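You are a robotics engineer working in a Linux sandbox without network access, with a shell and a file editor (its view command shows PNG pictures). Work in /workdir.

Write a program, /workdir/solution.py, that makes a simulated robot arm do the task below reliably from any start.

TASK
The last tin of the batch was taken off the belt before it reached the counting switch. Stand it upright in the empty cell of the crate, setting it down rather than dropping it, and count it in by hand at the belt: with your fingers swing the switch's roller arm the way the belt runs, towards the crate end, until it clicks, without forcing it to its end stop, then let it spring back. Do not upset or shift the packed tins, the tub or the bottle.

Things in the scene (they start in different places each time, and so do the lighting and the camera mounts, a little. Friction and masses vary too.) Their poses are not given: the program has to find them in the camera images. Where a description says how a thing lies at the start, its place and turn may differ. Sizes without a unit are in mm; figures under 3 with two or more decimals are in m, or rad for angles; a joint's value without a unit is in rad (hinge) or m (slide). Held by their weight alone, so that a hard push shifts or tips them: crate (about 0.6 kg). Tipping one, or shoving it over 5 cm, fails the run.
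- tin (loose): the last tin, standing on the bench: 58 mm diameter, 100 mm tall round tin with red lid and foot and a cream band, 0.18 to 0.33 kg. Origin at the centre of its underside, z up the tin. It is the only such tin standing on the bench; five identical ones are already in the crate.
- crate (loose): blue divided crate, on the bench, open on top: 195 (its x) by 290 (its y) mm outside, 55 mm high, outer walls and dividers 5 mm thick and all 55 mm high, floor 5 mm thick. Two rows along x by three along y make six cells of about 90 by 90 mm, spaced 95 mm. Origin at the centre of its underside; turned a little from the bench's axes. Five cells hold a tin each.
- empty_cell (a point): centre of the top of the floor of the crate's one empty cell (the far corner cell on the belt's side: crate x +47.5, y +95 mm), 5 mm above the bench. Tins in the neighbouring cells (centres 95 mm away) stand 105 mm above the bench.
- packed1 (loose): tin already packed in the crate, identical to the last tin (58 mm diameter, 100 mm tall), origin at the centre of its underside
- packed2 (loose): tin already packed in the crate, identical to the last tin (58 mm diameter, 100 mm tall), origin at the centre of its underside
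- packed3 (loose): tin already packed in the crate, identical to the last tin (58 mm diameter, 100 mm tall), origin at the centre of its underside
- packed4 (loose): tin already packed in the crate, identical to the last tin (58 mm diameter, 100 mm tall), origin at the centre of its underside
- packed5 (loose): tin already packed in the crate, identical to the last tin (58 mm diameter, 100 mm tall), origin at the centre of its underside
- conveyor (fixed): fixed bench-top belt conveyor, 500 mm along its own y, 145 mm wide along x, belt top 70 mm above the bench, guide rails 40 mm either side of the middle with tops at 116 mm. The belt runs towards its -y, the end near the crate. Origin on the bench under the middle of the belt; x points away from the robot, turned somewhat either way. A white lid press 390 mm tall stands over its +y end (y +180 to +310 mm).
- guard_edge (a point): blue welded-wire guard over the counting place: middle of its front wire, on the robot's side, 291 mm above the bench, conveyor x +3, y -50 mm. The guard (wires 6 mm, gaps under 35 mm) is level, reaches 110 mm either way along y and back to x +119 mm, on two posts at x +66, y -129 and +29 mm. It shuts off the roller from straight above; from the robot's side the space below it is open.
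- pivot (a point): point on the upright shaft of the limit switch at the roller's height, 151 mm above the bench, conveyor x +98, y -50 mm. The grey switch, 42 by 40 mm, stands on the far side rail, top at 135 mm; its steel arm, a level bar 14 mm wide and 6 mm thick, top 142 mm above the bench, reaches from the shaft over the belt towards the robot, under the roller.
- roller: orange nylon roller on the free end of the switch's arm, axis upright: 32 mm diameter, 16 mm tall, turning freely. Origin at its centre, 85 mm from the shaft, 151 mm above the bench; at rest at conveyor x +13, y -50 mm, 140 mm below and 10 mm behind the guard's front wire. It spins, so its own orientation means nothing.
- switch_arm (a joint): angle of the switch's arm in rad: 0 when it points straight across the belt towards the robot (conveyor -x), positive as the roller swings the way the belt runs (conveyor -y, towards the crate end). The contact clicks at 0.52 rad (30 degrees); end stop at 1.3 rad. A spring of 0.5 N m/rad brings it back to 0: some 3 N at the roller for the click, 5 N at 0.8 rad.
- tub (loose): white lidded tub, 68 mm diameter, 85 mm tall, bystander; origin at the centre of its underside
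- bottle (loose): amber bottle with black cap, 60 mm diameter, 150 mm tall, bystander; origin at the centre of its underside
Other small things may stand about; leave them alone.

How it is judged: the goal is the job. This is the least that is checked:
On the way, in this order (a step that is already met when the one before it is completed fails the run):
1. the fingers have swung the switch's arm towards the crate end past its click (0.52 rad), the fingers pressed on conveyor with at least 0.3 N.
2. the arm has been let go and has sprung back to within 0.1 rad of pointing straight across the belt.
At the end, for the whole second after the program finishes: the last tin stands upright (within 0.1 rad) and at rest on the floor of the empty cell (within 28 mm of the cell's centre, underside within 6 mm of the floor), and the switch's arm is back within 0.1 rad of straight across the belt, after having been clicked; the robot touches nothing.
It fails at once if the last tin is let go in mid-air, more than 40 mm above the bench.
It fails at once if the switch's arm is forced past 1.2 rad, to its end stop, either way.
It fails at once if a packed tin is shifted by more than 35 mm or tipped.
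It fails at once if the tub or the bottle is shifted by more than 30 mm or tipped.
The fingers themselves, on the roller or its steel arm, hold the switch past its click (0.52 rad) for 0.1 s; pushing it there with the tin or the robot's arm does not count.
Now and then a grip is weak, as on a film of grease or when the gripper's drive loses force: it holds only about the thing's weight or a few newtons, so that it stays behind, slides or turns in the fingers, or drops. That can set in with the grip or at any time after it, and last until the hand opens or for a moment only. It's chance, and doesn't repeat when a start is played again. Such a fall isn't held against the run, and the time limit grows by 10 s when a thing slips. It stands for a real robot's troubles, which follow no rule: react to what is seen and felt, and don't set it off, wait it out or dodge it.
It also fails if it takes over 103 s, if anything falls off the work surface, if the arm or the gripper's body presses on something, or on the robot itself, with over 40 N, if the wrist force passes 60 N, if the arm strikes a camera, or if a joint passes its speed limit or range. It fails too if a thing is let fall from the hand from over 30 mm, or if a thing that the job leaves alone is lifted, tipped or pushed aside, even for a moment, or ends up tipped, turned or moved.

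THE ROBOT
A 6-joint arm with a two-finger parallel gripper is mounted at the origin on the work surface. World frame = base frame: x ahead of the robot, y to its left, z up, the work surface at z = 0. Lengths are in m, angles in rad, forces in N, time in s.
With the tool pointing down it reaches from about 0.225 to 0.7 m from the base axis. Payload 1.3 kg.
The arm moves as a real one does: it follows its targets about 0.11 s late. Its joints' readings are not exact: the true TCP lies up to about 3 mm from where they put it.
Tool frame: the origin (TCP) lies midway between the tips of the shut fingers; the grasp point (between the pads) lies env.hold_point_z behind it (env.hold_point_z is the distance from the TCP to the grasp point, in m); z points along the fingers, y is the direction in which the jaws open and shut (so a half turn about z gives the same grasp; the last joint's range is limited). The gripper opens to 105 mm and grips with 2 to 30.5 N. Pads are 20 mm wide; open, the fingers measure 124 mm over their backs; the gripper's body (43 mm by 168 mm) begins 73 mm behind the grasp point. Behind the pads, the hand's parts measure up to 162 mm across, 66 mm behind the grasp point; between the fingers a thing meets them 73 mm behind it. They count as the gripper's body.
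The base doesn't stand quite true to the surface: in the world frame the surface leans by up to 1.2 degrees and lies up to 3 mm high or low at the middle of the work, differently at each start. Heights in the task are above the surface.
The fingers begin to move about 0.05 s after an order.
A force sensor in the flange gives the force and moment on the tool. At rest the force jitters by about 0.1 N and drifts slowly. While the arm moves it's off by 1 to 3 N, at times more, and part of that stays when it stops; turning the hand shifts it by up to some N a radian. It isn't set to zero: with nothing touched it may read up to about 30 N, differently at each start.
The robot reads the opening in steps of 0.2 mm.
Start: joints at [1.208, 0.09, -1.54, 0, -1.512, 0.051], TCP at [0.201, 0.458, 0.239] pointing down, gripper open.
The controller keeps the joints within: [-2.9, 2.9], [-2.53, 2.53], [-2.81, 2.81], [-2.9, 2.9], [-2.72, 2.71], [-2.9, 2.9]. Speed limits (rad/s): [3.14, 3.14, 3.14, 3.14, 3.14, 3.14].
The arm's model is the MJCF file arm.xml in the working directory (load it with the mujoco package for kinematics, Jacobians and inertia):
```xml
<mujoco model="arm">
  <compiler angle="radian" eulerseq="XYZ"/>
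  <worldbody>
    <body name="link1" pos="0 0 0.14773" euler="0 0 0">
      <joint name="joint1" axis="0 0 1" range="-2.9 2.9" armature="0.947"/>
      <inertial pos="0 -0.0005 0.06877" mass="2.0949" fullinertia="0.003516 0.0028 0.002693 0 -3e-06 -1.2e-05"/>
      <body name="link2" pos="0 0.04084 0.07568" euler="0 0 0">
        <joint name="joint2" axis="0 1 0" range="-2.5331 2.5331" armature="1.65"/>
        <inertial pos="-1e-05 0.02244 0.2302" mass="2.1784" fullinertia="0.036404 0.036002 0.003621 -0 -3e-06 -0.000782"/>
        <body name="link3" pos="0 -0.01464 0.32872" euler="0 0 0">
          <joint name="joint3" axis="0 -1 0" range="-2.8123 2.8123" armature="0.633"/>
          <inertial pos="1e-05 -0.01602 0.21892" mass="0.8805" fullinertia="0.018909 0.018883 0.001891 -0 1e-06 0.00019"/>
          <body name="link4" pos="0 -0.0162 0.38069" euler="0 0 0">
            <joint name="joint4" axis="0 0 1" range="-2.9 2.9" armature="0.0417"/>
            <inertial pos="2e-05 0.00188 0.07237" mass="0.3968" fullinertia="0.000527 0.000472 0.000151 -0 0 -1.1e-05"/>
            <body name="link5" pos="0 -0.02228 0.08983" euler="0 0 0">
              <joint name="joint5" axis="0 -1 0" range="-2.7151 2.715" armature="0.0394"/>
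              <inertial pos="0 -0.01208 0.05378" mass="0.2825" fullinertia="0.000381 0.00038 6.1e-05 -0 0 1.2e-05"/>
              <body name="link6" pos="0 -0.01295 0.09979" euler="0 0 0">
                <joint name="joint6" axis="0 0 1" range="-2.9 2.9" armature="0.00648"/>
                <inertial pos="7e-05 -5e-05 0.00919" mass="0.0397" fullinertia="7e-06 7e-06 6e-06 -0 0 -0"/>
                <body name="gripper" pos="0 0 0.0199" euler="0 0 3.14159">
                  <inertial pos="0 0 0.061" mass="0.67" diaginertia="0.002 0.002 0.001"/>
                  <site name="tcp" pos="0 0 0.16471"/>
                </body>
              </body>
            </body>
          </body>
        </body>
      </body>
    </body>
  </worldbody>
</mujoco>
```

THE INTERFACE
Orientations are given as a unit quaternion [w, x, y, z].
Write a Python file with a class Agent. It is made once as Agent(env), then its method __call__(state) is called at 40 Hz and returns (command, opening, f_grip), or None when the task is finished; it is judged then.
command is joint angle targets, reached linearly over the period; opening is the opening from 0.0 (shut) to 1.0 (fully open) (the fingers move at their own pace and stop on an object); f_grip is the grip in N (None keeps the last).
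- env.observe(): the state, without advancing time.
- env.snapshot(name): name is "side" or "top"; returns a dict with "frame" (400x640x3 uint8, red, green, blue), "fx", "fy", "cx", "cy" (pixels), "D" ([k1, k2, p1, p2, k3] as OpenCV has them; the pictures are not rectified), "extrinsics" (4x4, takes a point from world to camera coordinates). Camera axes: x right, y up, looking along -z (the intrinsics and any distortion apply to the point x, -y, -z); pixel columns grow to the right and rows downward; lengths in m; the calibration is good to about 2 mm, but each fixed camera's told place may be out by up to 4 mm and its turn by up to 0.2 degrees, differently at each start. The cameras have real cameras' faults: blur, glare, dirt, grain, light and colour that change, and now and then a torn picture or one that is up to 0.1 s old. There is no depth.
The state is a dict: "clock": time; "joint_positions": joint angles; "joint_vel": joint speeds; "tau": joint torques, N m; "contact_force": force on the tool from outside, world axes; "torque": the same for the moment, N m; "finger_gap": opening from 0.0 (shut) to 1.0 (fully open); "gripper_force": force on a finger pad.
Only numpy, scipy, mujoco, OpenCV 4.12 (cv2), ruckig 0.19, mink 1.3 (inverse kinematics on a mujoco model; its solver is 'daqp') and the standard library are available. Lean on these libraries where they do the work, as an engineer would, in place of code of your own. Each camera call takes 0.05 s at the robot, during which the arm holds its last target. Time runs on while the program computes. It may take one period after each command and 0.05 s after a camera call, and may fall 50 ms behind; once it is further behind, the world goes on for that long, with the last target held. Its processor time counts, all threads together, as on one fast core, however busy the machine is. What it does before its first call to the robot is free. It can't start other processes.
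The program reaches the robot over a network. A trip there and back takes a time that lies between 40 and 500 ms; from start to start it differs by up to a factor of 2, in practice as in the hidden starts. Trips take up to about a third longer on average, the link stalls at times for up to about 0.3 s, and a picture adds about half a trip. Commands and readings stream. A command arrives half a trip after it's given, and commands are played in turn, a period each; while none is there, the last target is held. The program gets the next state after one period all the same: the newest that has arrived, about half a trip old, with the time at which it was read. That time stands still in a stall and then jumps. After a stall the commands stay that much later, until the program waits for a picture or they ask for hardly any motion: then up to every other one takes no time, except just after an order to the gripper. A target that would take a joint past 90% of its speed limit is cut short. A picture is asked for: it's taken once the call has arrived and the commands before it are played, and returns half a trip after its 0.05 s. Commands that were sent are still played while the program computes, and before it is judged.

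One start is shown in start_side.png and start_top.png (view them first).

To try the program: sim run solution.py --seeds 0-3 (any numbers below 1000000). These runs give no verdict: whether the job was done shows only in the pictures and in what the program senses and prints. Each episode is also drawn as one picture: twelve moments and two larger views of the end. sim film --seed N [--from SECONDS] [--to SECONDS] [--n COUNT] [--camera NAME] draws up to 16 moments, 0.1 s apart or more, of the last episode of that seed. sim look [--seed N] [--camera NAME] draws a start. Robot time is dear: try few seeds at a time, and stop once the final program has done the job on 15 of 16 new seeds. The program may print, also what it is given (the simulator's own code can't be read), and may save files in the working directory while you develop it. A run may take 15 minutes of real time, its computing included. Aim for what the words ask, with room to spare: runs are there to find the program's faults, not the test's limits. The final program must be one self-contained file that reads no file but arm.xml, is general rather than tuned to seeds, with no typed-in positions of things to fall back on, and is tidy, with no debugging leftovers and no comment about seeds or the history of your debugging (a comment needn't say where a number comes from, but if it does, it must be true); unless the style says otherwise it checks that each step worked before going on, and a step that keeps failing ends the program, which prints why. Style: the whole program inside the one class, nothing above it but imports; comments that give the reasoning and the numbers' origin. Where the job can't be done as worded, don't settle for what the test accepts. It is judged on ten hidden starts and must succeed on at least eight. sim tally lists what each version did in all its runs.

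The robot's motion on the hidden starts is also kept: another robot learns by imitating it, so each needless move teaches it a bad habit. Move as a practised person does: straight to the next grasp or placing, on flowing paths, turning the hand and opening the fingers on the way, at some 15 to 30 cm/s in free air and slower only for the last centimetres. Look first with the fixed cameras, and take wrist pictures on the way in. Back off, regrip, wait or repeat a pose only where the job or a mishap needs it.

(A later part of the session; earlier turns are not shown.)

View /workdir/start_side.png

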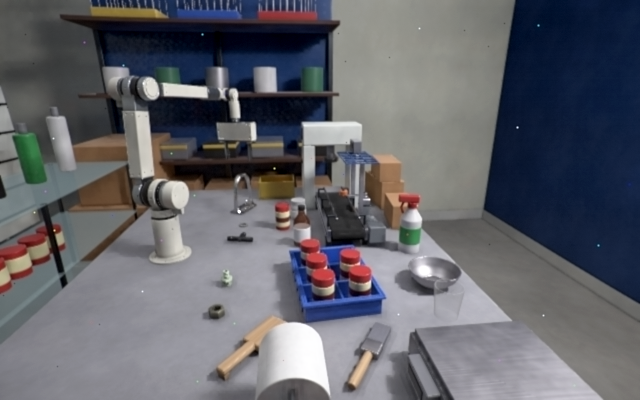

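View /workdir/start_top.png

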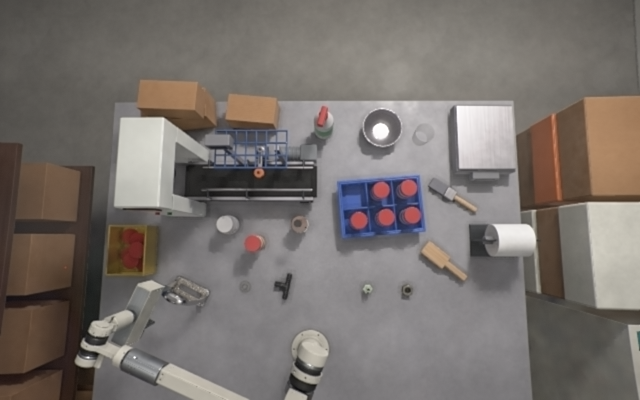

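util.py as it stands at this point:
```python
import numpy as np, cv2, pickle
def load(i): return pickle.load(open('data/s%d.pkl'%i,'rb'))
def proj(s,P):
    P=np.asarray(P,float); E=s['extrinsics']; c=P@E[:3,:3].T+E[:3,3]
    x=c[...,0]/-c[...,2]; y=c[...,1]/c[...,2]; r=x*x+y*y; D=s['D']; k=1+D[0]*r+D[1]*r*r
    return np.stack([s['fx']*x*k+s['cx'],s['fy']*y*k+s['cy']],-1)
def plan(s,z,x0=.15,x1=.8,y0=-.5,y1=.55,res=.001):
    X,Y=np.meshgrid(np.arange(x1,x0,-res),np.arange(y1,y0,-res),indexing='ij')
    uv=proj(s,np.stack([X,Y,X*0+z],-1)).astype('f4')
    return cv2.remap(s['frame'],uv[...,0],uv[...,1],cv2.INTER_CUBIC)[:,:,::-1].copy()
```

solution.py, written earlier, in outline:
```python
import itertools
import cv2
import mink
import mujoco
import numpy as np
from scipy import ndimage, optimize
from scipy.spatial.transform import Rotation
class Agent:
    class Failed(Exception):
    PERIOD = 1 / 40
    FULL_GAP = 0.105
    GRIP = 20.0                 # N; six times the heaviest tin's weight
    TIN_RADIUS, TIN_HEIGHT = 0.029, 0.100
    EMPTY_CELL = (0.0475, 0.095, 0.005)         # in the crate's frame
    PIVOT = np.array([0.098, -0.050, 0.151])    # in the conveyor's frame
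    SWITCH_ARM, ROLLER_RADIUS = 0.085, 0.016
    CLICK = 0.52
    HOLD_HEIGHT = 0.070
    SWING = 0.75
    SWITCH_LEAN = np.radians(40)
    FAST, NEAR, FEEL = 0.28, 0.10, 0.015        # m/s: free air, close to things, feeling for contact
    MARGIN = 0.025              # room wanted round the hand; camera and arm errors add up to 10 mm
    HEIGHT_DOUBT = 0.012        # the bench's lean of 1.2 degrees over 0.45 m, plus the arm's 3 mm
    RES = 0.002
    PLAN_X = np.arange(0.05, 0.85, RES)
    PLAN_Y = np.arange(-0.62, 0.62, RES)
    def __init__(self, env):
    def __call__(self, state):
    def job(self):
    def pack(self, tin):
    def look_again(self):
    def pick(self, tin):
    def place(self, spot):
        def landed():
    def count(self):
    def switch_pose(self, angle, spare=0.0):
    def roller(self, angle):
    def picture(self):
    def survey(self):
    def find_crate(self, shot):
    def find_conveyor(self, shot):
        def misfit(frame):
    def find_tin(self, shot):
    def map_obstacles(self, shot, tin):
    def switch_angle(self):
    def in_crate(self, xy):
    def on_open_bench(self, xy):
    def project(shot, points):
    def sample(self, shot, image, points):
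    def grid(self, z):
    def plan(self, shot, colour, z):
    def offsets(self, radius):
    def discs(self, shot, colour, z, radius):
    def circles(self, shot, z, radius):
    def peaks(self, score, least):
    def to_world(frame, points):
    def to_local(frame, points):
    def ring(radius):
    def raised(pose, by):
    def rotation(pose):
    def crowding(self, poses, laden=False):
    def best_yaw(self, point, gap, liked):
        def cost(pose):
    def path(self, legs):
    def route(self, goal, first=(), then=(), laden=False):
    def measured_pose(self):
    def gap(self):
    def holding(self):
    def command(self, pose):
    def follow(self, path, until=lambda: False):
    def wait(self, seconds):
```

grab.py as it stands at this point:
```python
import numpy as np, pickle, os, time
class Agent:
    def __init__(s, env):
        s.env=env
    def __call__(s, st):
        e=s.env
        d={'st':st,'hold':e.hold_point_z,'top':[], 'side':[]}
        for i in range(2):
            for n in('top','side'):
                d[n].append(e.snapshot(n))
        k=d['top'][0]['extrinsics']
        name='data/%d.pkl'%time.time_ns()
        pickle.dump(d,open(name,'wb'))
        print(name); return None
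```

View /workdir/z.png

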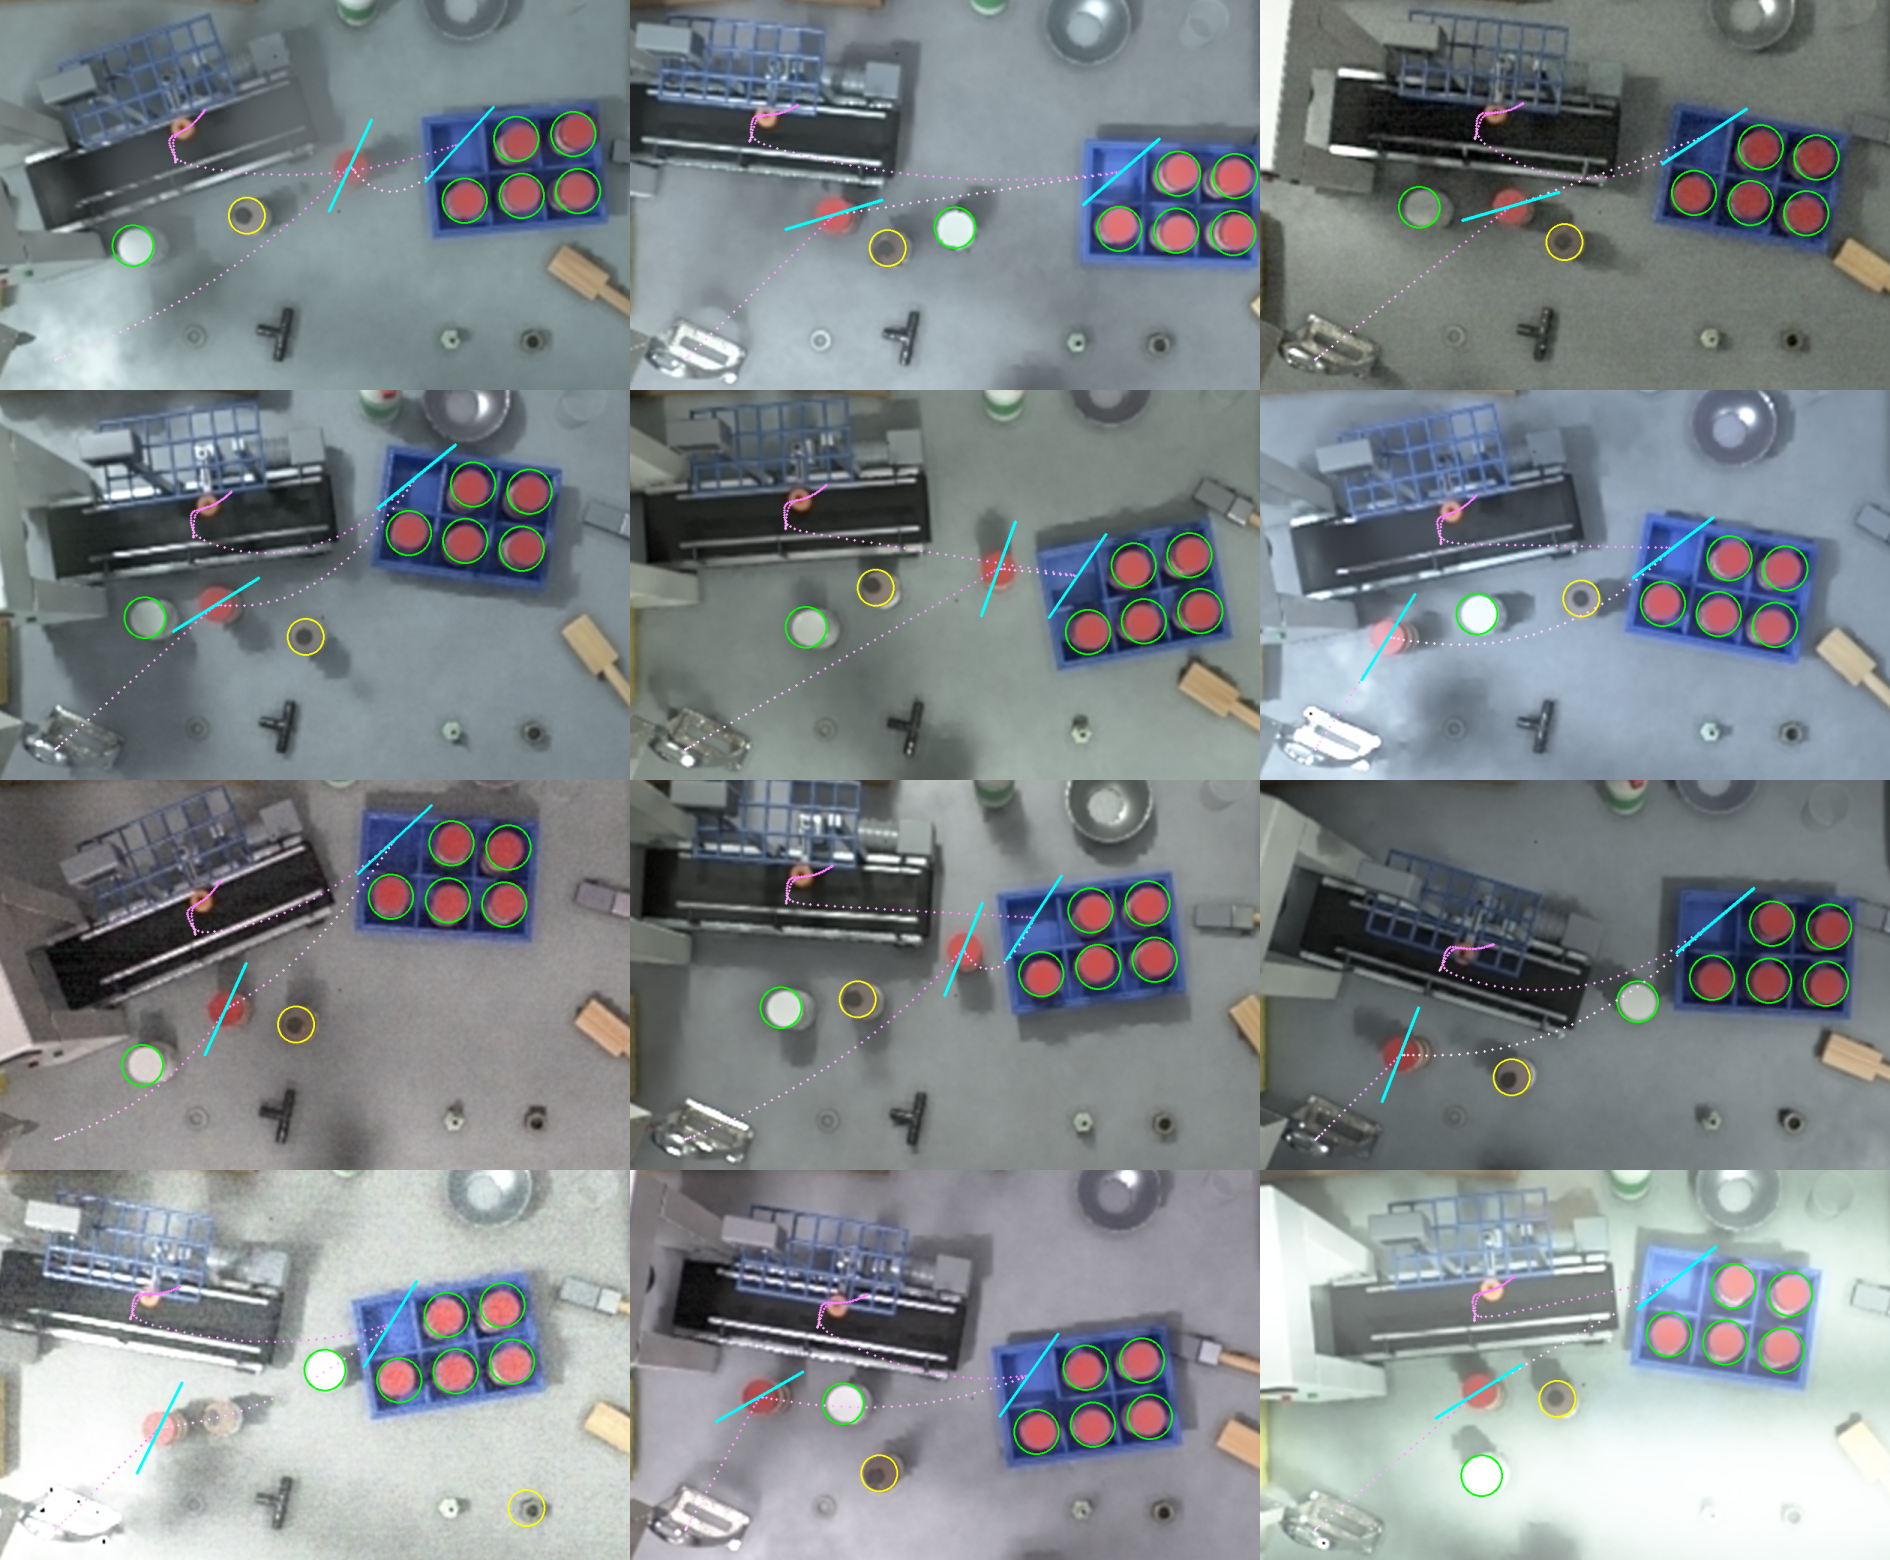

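```bash
cd /workdir; sed -i "s/for n in('top','side'):/for n in('top',):/" grab.py; sim run grab.py --seeds 12-35 > out.txt; python - <<'E'
import re,os
t=open('out.txt').read()
for s,n in re.findall(r'seed (\d+):.*?(data/\d+\.pkl)',t,re.S): os.rename(n,'data/s%s.pkl'%s)
E
cat > t3.py <<'E'
from util import *
import solution
np.set_printoptions(precision=2,suppress=True,linewidth=200)
class Env:
    hold_point_z=.0115
    def __init__(s,d): s.d=d; s.k=0
    def snapshot(s,n): s.k+=1; return s.d[n][s.k%2]
for i in range(36):
    A=solution.Agent(Env(load(i)))
    try: tin=A.survey()
    except A.Failed as e: print(i,e); continue
    s=A.picture()
    F=[A.circles(s,.09,.03),A.circles(s,.15,.014),A.discs(s,'red',.1,.03),A.discs(s,'grey',.15,.013)]
    sc=F[0]+F[1]+np.minimum(12*F[2],1)
    o=[]
    for xy in A.peaks(sc,.5):
        if A.on_open_bench(xy) and np.linalg.norm(xy-tin)>.06:
            k=(round((xy[0]-.05)/.002),round((xy[1]+.62)/.002)); o.append(np.r_[xy,sc[k],[f[k] for f in F]])
    print(i,tin,A.conveyor,*o[:2])
E
python t3.py
```

```text
0 [ 0.52 -0.03] [0.55 0.27 0.32] [ 0.44  0.14  2.35  0.53  0.82  0.09 -0.3 ] [ 0.24 -0.34  1.7   0.54  0.58  0.05 -0.25]
1 [0.44 0.21] [ 0.59  0.36 -0.11] [ 0.39  0.12  2.24  0.55  0.69  0.09 -0.18] [ 0.29 -0.52  1.53  0.44  0.09  0.11  0.17]
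2 [0.46 0.13] [ 0.6   0.2  -0.12] [ 0.4   0.04  2.53  0.57  0.95  0.11 -0.27] [ 0.35 -0.47  1.66  0.35  0.31  0.16  0.17]
3 [0.44 0.19] [0.58 0.24 0.13] [ 0.39  0.04  2.38  0.41  0.97  0.09 -0.34] [ 0.23 -0.34  1.63  0.51  0.66  0.04 -0.28]
4 [ 0.5  -0.06] [0.59 0.3  0.07] [ 0.47  0.14  2.21  0.46  0.75  0.09 -0.33] [ 0.29 -0.43  1.6   0.28  0.32  0.17  0.07]
5 [0.39 0.34] [0.57 0.26 0.19] [ 0.45  0.01  2.33  0.41  0.92  0.09 -0.33] [0.43 0.19 2.27 0.96 0.31 0.09 0.1 ]
6 [0.42 0.17] [0.56 0.24 0.39] [ 0.39  0.05  2.46  0.55  0.92  0.1  -0.29] [ 0.41 -0.43  1.52  0.21  0.31  0.13  0.17]
7 [ 0.52 -0.01] [ 0.62  0.3  -0.07] [ 0.43  0.17  2.16  0.5   0.89  0.06 -0.33] [ 0.42 -0.47  1.51  0.21  0.29  0.11  0.1 ]
8 [0.34 0.32] [ 0.51  0.25 -0.3 ] [ 0.3   0.13  2.45  0.55  0.9   0.1  -0.41] [ 0.36 -0.4   1.69  0.29  0.4   0.13  0.14]
9 [0.37 0.28] [ 0.58  0.34 -0.18] [ 0.39  0.19  1.78  0.2   0.58  0.11 -0.04] [0.32 0.61 1.75 0.46 0.29 0.22 0.13]
10 [0.42 0.33] [ 0.56  0.24 -0.17] [ 0.29  0.13  2.67  0.82  0.85  0.09 -0.31] [ 0.35 -0.47  1.54  0.43  0.1   0.21  0.06]
11 [0.43 0.19] [0.57 0.2  0.09] [ 0.42  0.05  2.26  0.43  0.83  0.13 -0.19] [0.29 0.18 1.8  0.59 0.21 0.09 0.04]
12 [0.33 0.38] [ 0.53  0.26 -0.36] [ 0.3   0.01  2.54  0.62  0.92  0.11 -0.36] [ 0.35 -0.4   1.6   0.31  0.29  0.14  0.09]
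13 [ 0.44 -0.11] [ 0.63  0.31 -0.08] [ 0.45  0.19  2.31  0.7   0.61  0.09 -0.16] [ 0.36 -0.45  1.56  0.37  0.19  0.16  0.09]
14 [0.38 0.38] [ 0.58  0.21 -0.23] [ 0.4   0.    2.11  0.34  0.98  0.07 -0.42] [ 0.4  -0.45  1.52  0.37  0.15  0.12  0.04]
15 [0.49 0.18] [ 0.63  0.26 -0.04] [ 0.41 -0.01  2.32  0.41  0.92  0.09 -0.33] [ 0.36 -0.47  1.65  0.41  0.24  0.17  0.08]
16 [0.38 0.2 ] [ 0.58  0.21 -0.24] [ 0.45  0.27  2.21  0.54  0.67  0.1  -0.33] [ 0.31 -0.49  1.77  0.32  0.44  0.15  0.1 ]
17 [0.44 0.04] [0.58 0.21 0.06] [ 0.42  0.29  1.67  0.23  0.45  0.08 -0.16] [ 0.27 -0.55  1.44  0.28  0.16  0.11 -0.15]
18 [0.45 0.25] [ 0.61  0.29 -0.1 ] [ 0.32  0.25  2.44  0.62  0.82  0.12 -0.45] [ 0.35 -0.45  1.6   0.43  0.16  0.13  0.08]
19 [0.46 0.07] [ 0.61  0.21 -0.1 ] [ 0.43  0.3   2.07  0.35  0.72  0.1  -0.29] [ 0.27 -0.33  1.69  0.34  0.35  0.17  0.17]
20 [0.42 0.11] [ 0.59  0.19 -0.1 ] [ 0.29  0.05  2.47  0.7   0.96  0.07 -0.37] [ 0.35 -0.5   1.65  0.33  0.32  0.1   0.15]
21 [0.46 0.06] [ 0.58  0.35 -0.3 ] [ 0.4   0.31  2.35  0.6   0.75  0.08 -0.31] [ 0.37 -0.44  1.52  0.35  0.17  0.17  0.04]
22 [0.46 0.27] [ 0.62  0.17 -0.06] [ 0.39  0.14  1.83  0.4   0.85  0.05 -0.19] [ 0.24 -0.46  1.58  0.35  0.23  0.11  0.08]
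23 [0.41 0.1 ] [ 0.63  0.17 -0.08] [ 0.46  0.    2.5   0.53  0.96  0.09 -0.3 ] [0.47 0.28 1.62 0.93 0.33 0.03 0.22]
24 [0.36 0.22] [0.54 0.17 0.1 ] [ 0.42  0.02  2.35  0.42  0.93  0.09 -0.33] [ 0.33 -0.48  1.6   0.29  0.31  0.15  0.18]
25 [0.33 0.26] [ 0.58  0.33 -0.18] [ 0.44  0.05  2.36  0.43  0.93  0.09 -0.29] [ 0.3   0.61  1.62  0.38  0.25  0.1  -0.04]
26 [0.47 0.28] [ 0.6   0.28 -0.02] [ 0.41  0.19  2.18  0.49  0.7   0.08 -0.24] [ 0.23 -0.33  1.61  0.54  0.62  0.04 -0.28]
27 [0.37 0.23] [0.59 0.25 0.21] [ 0.4   0.32  1.96  0.59  0.41  0.08 -0.16] [ 0.38 -0.48  1.63  0.5   0.13  0.17  0.07]
28 [0.43 0.31] [0.59 0.27 0.22] [ 0.42  0.16  2.48  0.65  0.84  0.09 -0.26] [ 0.38 -0.42  1.55  0.46  0.09  0.16  0.05]
29 [0.43 0.15] [0.58 0.23 0.27] [ 0.38 -0.46  1.6   0.45  0.15  0.16  0.08] [ 0.43  0.25  1.56  0.38  0.4   0.06 -0.03]
30 [ 0.46 -0.04] [0.59 0.22 0.03] [ 0.39  0.28  2.28  0.58  0.7   0.11 -0.28] [ 0.23 -0.33  1.77  0.63  0.5   0.05 -0.27]
31 [0.4  0.15] [0.58 0.24 0.27] [ 0.41  0.32  2.13  0.51  0.61  0.09 -0.29] [ 0.35 -0.46  1.68  0.29  0.38  0.13  0.13]
32 [0.4  0.36] [ 0.47  0.2  -0.48] [ 0.29 -0.12  2.53  0.61  0.92  0.1  -0.26] [ 0.41 -0.43  1.47  0.33  0.14  0.11  0.04]
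33 [0.42 0.22] [ 0.62  0.16 -0.11] [ 0.44  0.04  2.56  0.74  0.83  0.1  -0.2 ] [ 0.37 -0.45  1.56  0.42  0.14  0.2   0.11]
34 [0.38 0.18] [0.59 0.3  0.03] [ 0.33 -0.07  2.32  0.54  0.95  0.07 -0.33] [ 0.35 -0.43  1.6   0.48  0.11  0.17  0.06]
35 [ 0.46 -0.06] [0.61 0.18 0.26] [ 0.47  0.16  2.39  0.61  0.78  0.11 -0.37] [ 0.36 -0.39  1.58  0.25  0.33  0.12  0.11]
```

```bash
cd /workdir; cat > t4.py <<'E'
from util import *
import solution
class Env:
    hold_point_z=.0115
    def __init__(s,d): s.d=d; s.k=0
    def snapshot(s,n): s.k+=1; return s.d[n][s.k%2]
o=[]
for i in (9,17,29,22,27,5):
    A=solution.Agent(Env(load(i))); s=A.picture()
    a=plan(s,.1,.25,.55,-.2,.45,.0012); t=dict(s); t['frame']=np.dstack([np.clip(80+400*s['red'],0,255).astype('u1')]*3)
    o.append(np.hstack([a,plan(t,.1,.25,.55,-.2,.45,.0012)]))
cv2.imwrite('z.png',np.vstack(o))
E
python t4.py
```

View /workdir/z.png

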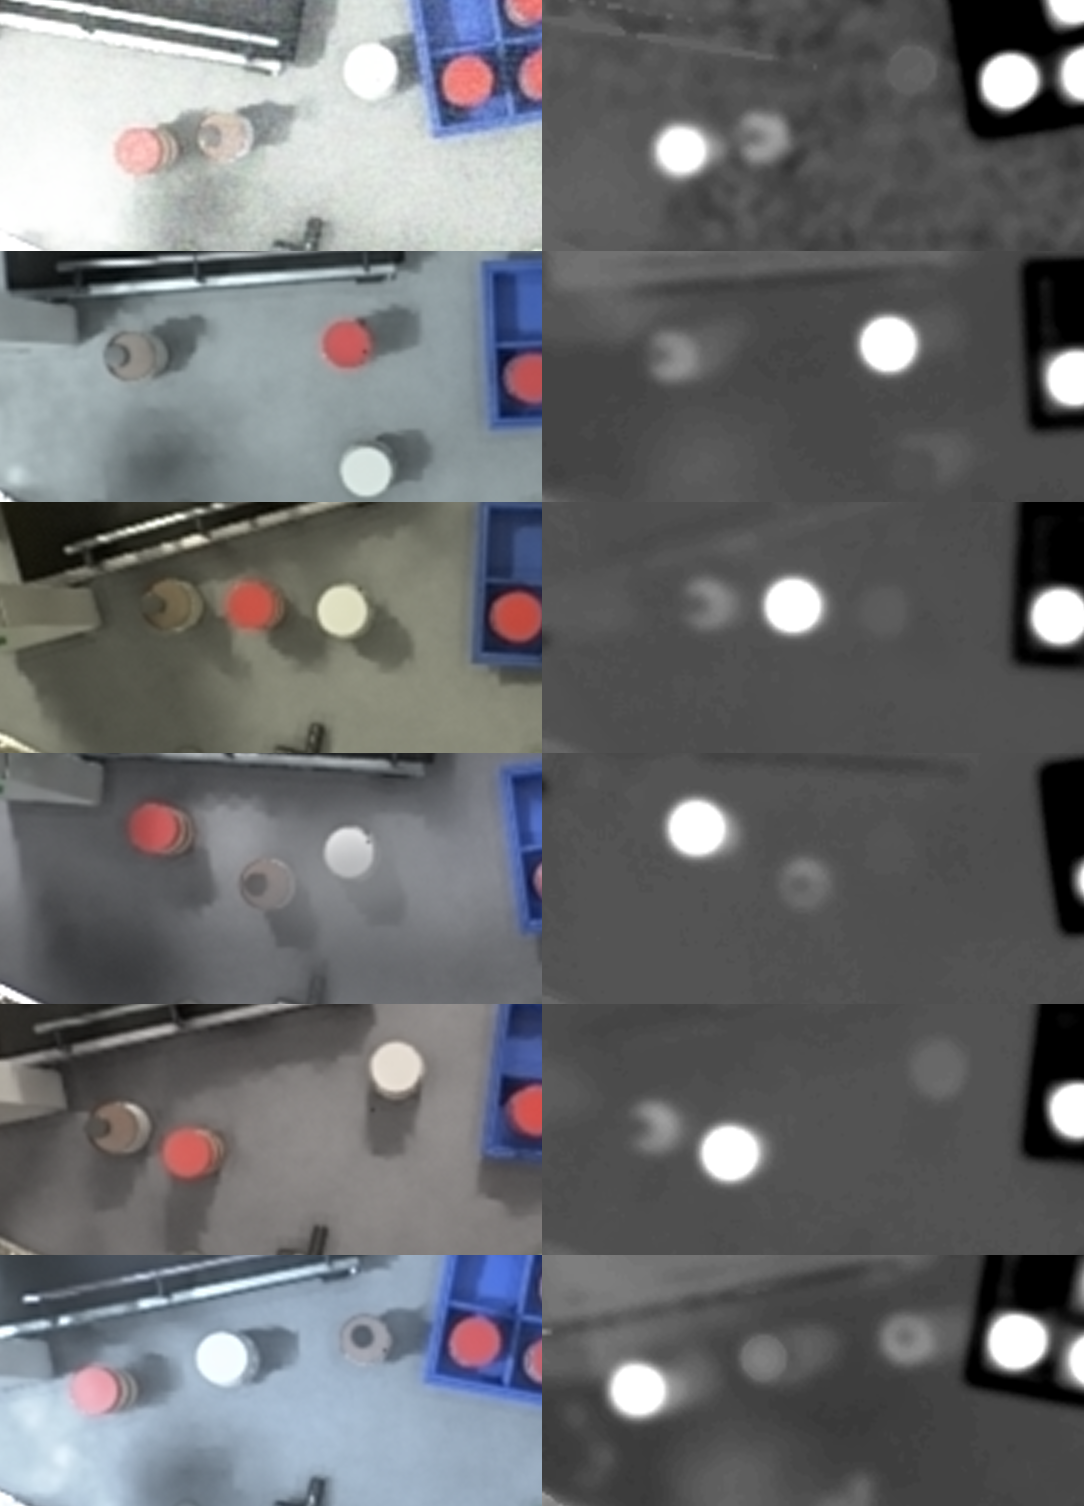

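```bash
cd /workdir; python - <<'E'
s=open('t3.py').read()
s=s.replace("A.discs(s,'grey',.15,.013)]","A.discs(s,'red',.148,.011)]").replace("sc=F[0]+F[1]+np.minimum(12*F[2],1)","sc=F[0]+F[1]+np.minimum(12*F[2],.8)-np.clip(15*F[3],-.4,1)")
s=s.replace("and np.linalg.norm(xy-tin)>.06","and np.linalg.norm(xy-tin)>.06 and xy[1]>A.crate[1]").replace("print(i,tin,A.conveyor,","print(i,")
open('t3.py','w').write(s)
E
python t3.py
```

```text
0 [ 0.44  0.14  2.23  0.4   0.9   0.09 -0.01] [ 0.24 -0.2   1.23  0.2   0.74 -0.   -0.02]
1 [ 0.39  0.12  2.44  0.55  0.69  0.09 -0.04] [ 0.3   0.62  1.61  0.18  0.23  0.12 -0.03]
2 [ 0.4   0.04  2.73  0.57  0.95  0.11 -0.05] [ 0.2   0.44  1.04  0.12  0.45  0.02 -0.02]
3 [ 0.39  0.04  2.53  0.38  0.96  0.09 -0.03] [ 0.24 -0.2   1.1   0.08  0.77 -0.01 -0.03]
4 [ 0.47  0.14  2.28  0.42  0.73  0.09 -0.02] [0.41 0.25 1.24 0.9  0.32 0.01 0.01]
5 [ 0.45  0.01  2.47  0.36  0.94  0.09 -0.02] [ 0.21  0.38  1.6   0.18  0.31  0.06 -0.03]
6 [ 0.39  0.05  2.66  0.55  0.92  0.1  -0.05] [0.33 0.31 1.3  0.8  0.3  0.02 0.  ]
7 [ 0.43  0.17  2.5   0.51  0.9   0.06 -0.02] [ 0.42  0.29  1.23  0.97  0.27 -0.01 -0.  ]
8 [ 0.3   0.13  2.58  0.55  0.9   0.1  -0.02] [ 0.43 -0.08  1.16  0.9   0.12  0.01 -0.  ]
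9 [ 0.39  0.19  1.98  0.2   0.58  0.11 -0.03] [ 0.32  0.6   1.73  0.19  0.41  0.13 -0.02]
10 [ 0.29  0.13  2.87  0.82  0.85  0.09 -0.04] [0.41 0.19 1.36 0.93 0.33 0.01 0.  ]
11 [ 0.42  0.05  2.46  0.43  0.83  0.13 -0.04] [0.29 0.18 1.16 0.6  0.12 0.1  0.02]
12 [ 0.3   0.01  2.74  0.62  0.92  0.11 -0.06] [ 0.3   0.58  1.5   0.26  0.23  0.05 -0.03]
13 [ 0.45  0.19  2.29  0.62  0.62  0.09 -0.02] [0.44 0.32 1.33 0.93 0.34 0.02 0.01]
14 [ 0.4   0.    2.5   0.34  0.98  0.07 -0.03] [ 0.24 -0.19  1.14  0.13  0.88 -0.02 -0.05]
15 [ 0.41 -0.01  2.46  0.35  0.96  0.09 -0.02] [0.41 0.13 1.32 0.94 0.29 0.01 0.  ]
16 [ 0.45  0.27  2.41  0.54  0.67  0.1  -0.03] [0.4  0.06 1.36 0.84 0.28 0.03 0.01]
17 [ 0.43  0.3   1.83  0.58  0.23  0.07 -0.01] [ 0.21  0.38  1.29  0.21  0.29  0.04 -0.02]
18 [ 0.32  0.25  2.64  0.62  0.82  0.12 -0.03] [0.43 0.01 1.32 0.94 0.   0.04 0.  ]
19 [ 0.43  0.3   2.27  0.35  0.72  0.1  -0.03] [ 0.42 -0.01  1.32  0.92  0.14  0.03  0.01]
20 [ 0.29  0.05  2.75  0.7   0.96  0.07 -0.02] [ 0.23 -0.2   1.29  0.3   0.7  -0.01 -0.03]
21 [ 0.4   0.31  2.55  0.6   0.75  0.08 -0.05] [ 0.31  0.61  1.53  0.2   0.15  0.11 -0.03]
22 [ 0.39  0.14  2.08  0.4   0.85  0.05 -0.02] [0.44 0.04 1.17 0.84 0.24 0.01 0.  ]
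23 [ 0.46  0.    2.7   0.53  0.96  0.09 -0.04] [0.47 0.28 1.41 0.93 0.33 0.03 0.01]
24 [ 0.42  0.02  2.55  0.42  0.93  0.09 -0.04] [ 0.38  0.12  1.25  0.95  0.32 -0.   -0.  ]
25 [ 0.44  0.05  2.56  0.43  0.93  0.09 -0.03] [ 0.3   0.58  1.77  0.27  0.41  0.06 -0.03]
26 [ 0.41  0.19  2.34  0.49  0.7   0.08 -0.02] [ 0.44  0.06  0.96  0.84  0.28 -0.01  0.  ]
27 [ 0.4   0.32  2.22  0.6   0.42  0.07 -0.04] [ 0.48 -0.02  1.44  0.94  0.25  0.03  0.01]
28 [ 0.42  0.16  2.68  0.65  0.84  0.09 -0.03] [0.49 0.01 1.29 0.9  0.25 0.02 0.01]
29 [ 0.43  0.25  1.92  0.38  0.4   0.06 -0.02] [0.42 0.04 1.32 0.95 0.19 0.02 0.  ]
30 [ 0.39  0.28  2.24  0.58  0.7   0.11 -0.01] [ 0.24 -0.2   1.23  0.31  0.66  0.   -0.01]
31 [ 0.41  0.32  2.33  0.51  0.61  0.09 -0.05] [ 0.24 -0.19  1.12  0.3   0.73 -0.01 -0.02]
32 [ 0.29 -0.12  2.73  0.61  0.92  0.1  -0.04] [ 0.32  0.24  1.21  0.95  0.34 -0.    0.  ]
33 [ 0.44  0.04  2.76  0.74  0.83  0.1  -0.05] [0.3  0.13 1.29 0.94 0.3  0.01 0.  ]
34 [ 0.33 -0.07  2.69  0.54  0.95  0.07 -0.05] [0.45 0.09 1.35 0.92 0.3  0.02 0.01]
35 [ 0.47  0.16  2.59  0.61  0.78  0.11 -0.04] [0.42 0.25 1.37 0.93 0.29 0.03 0.01]
```

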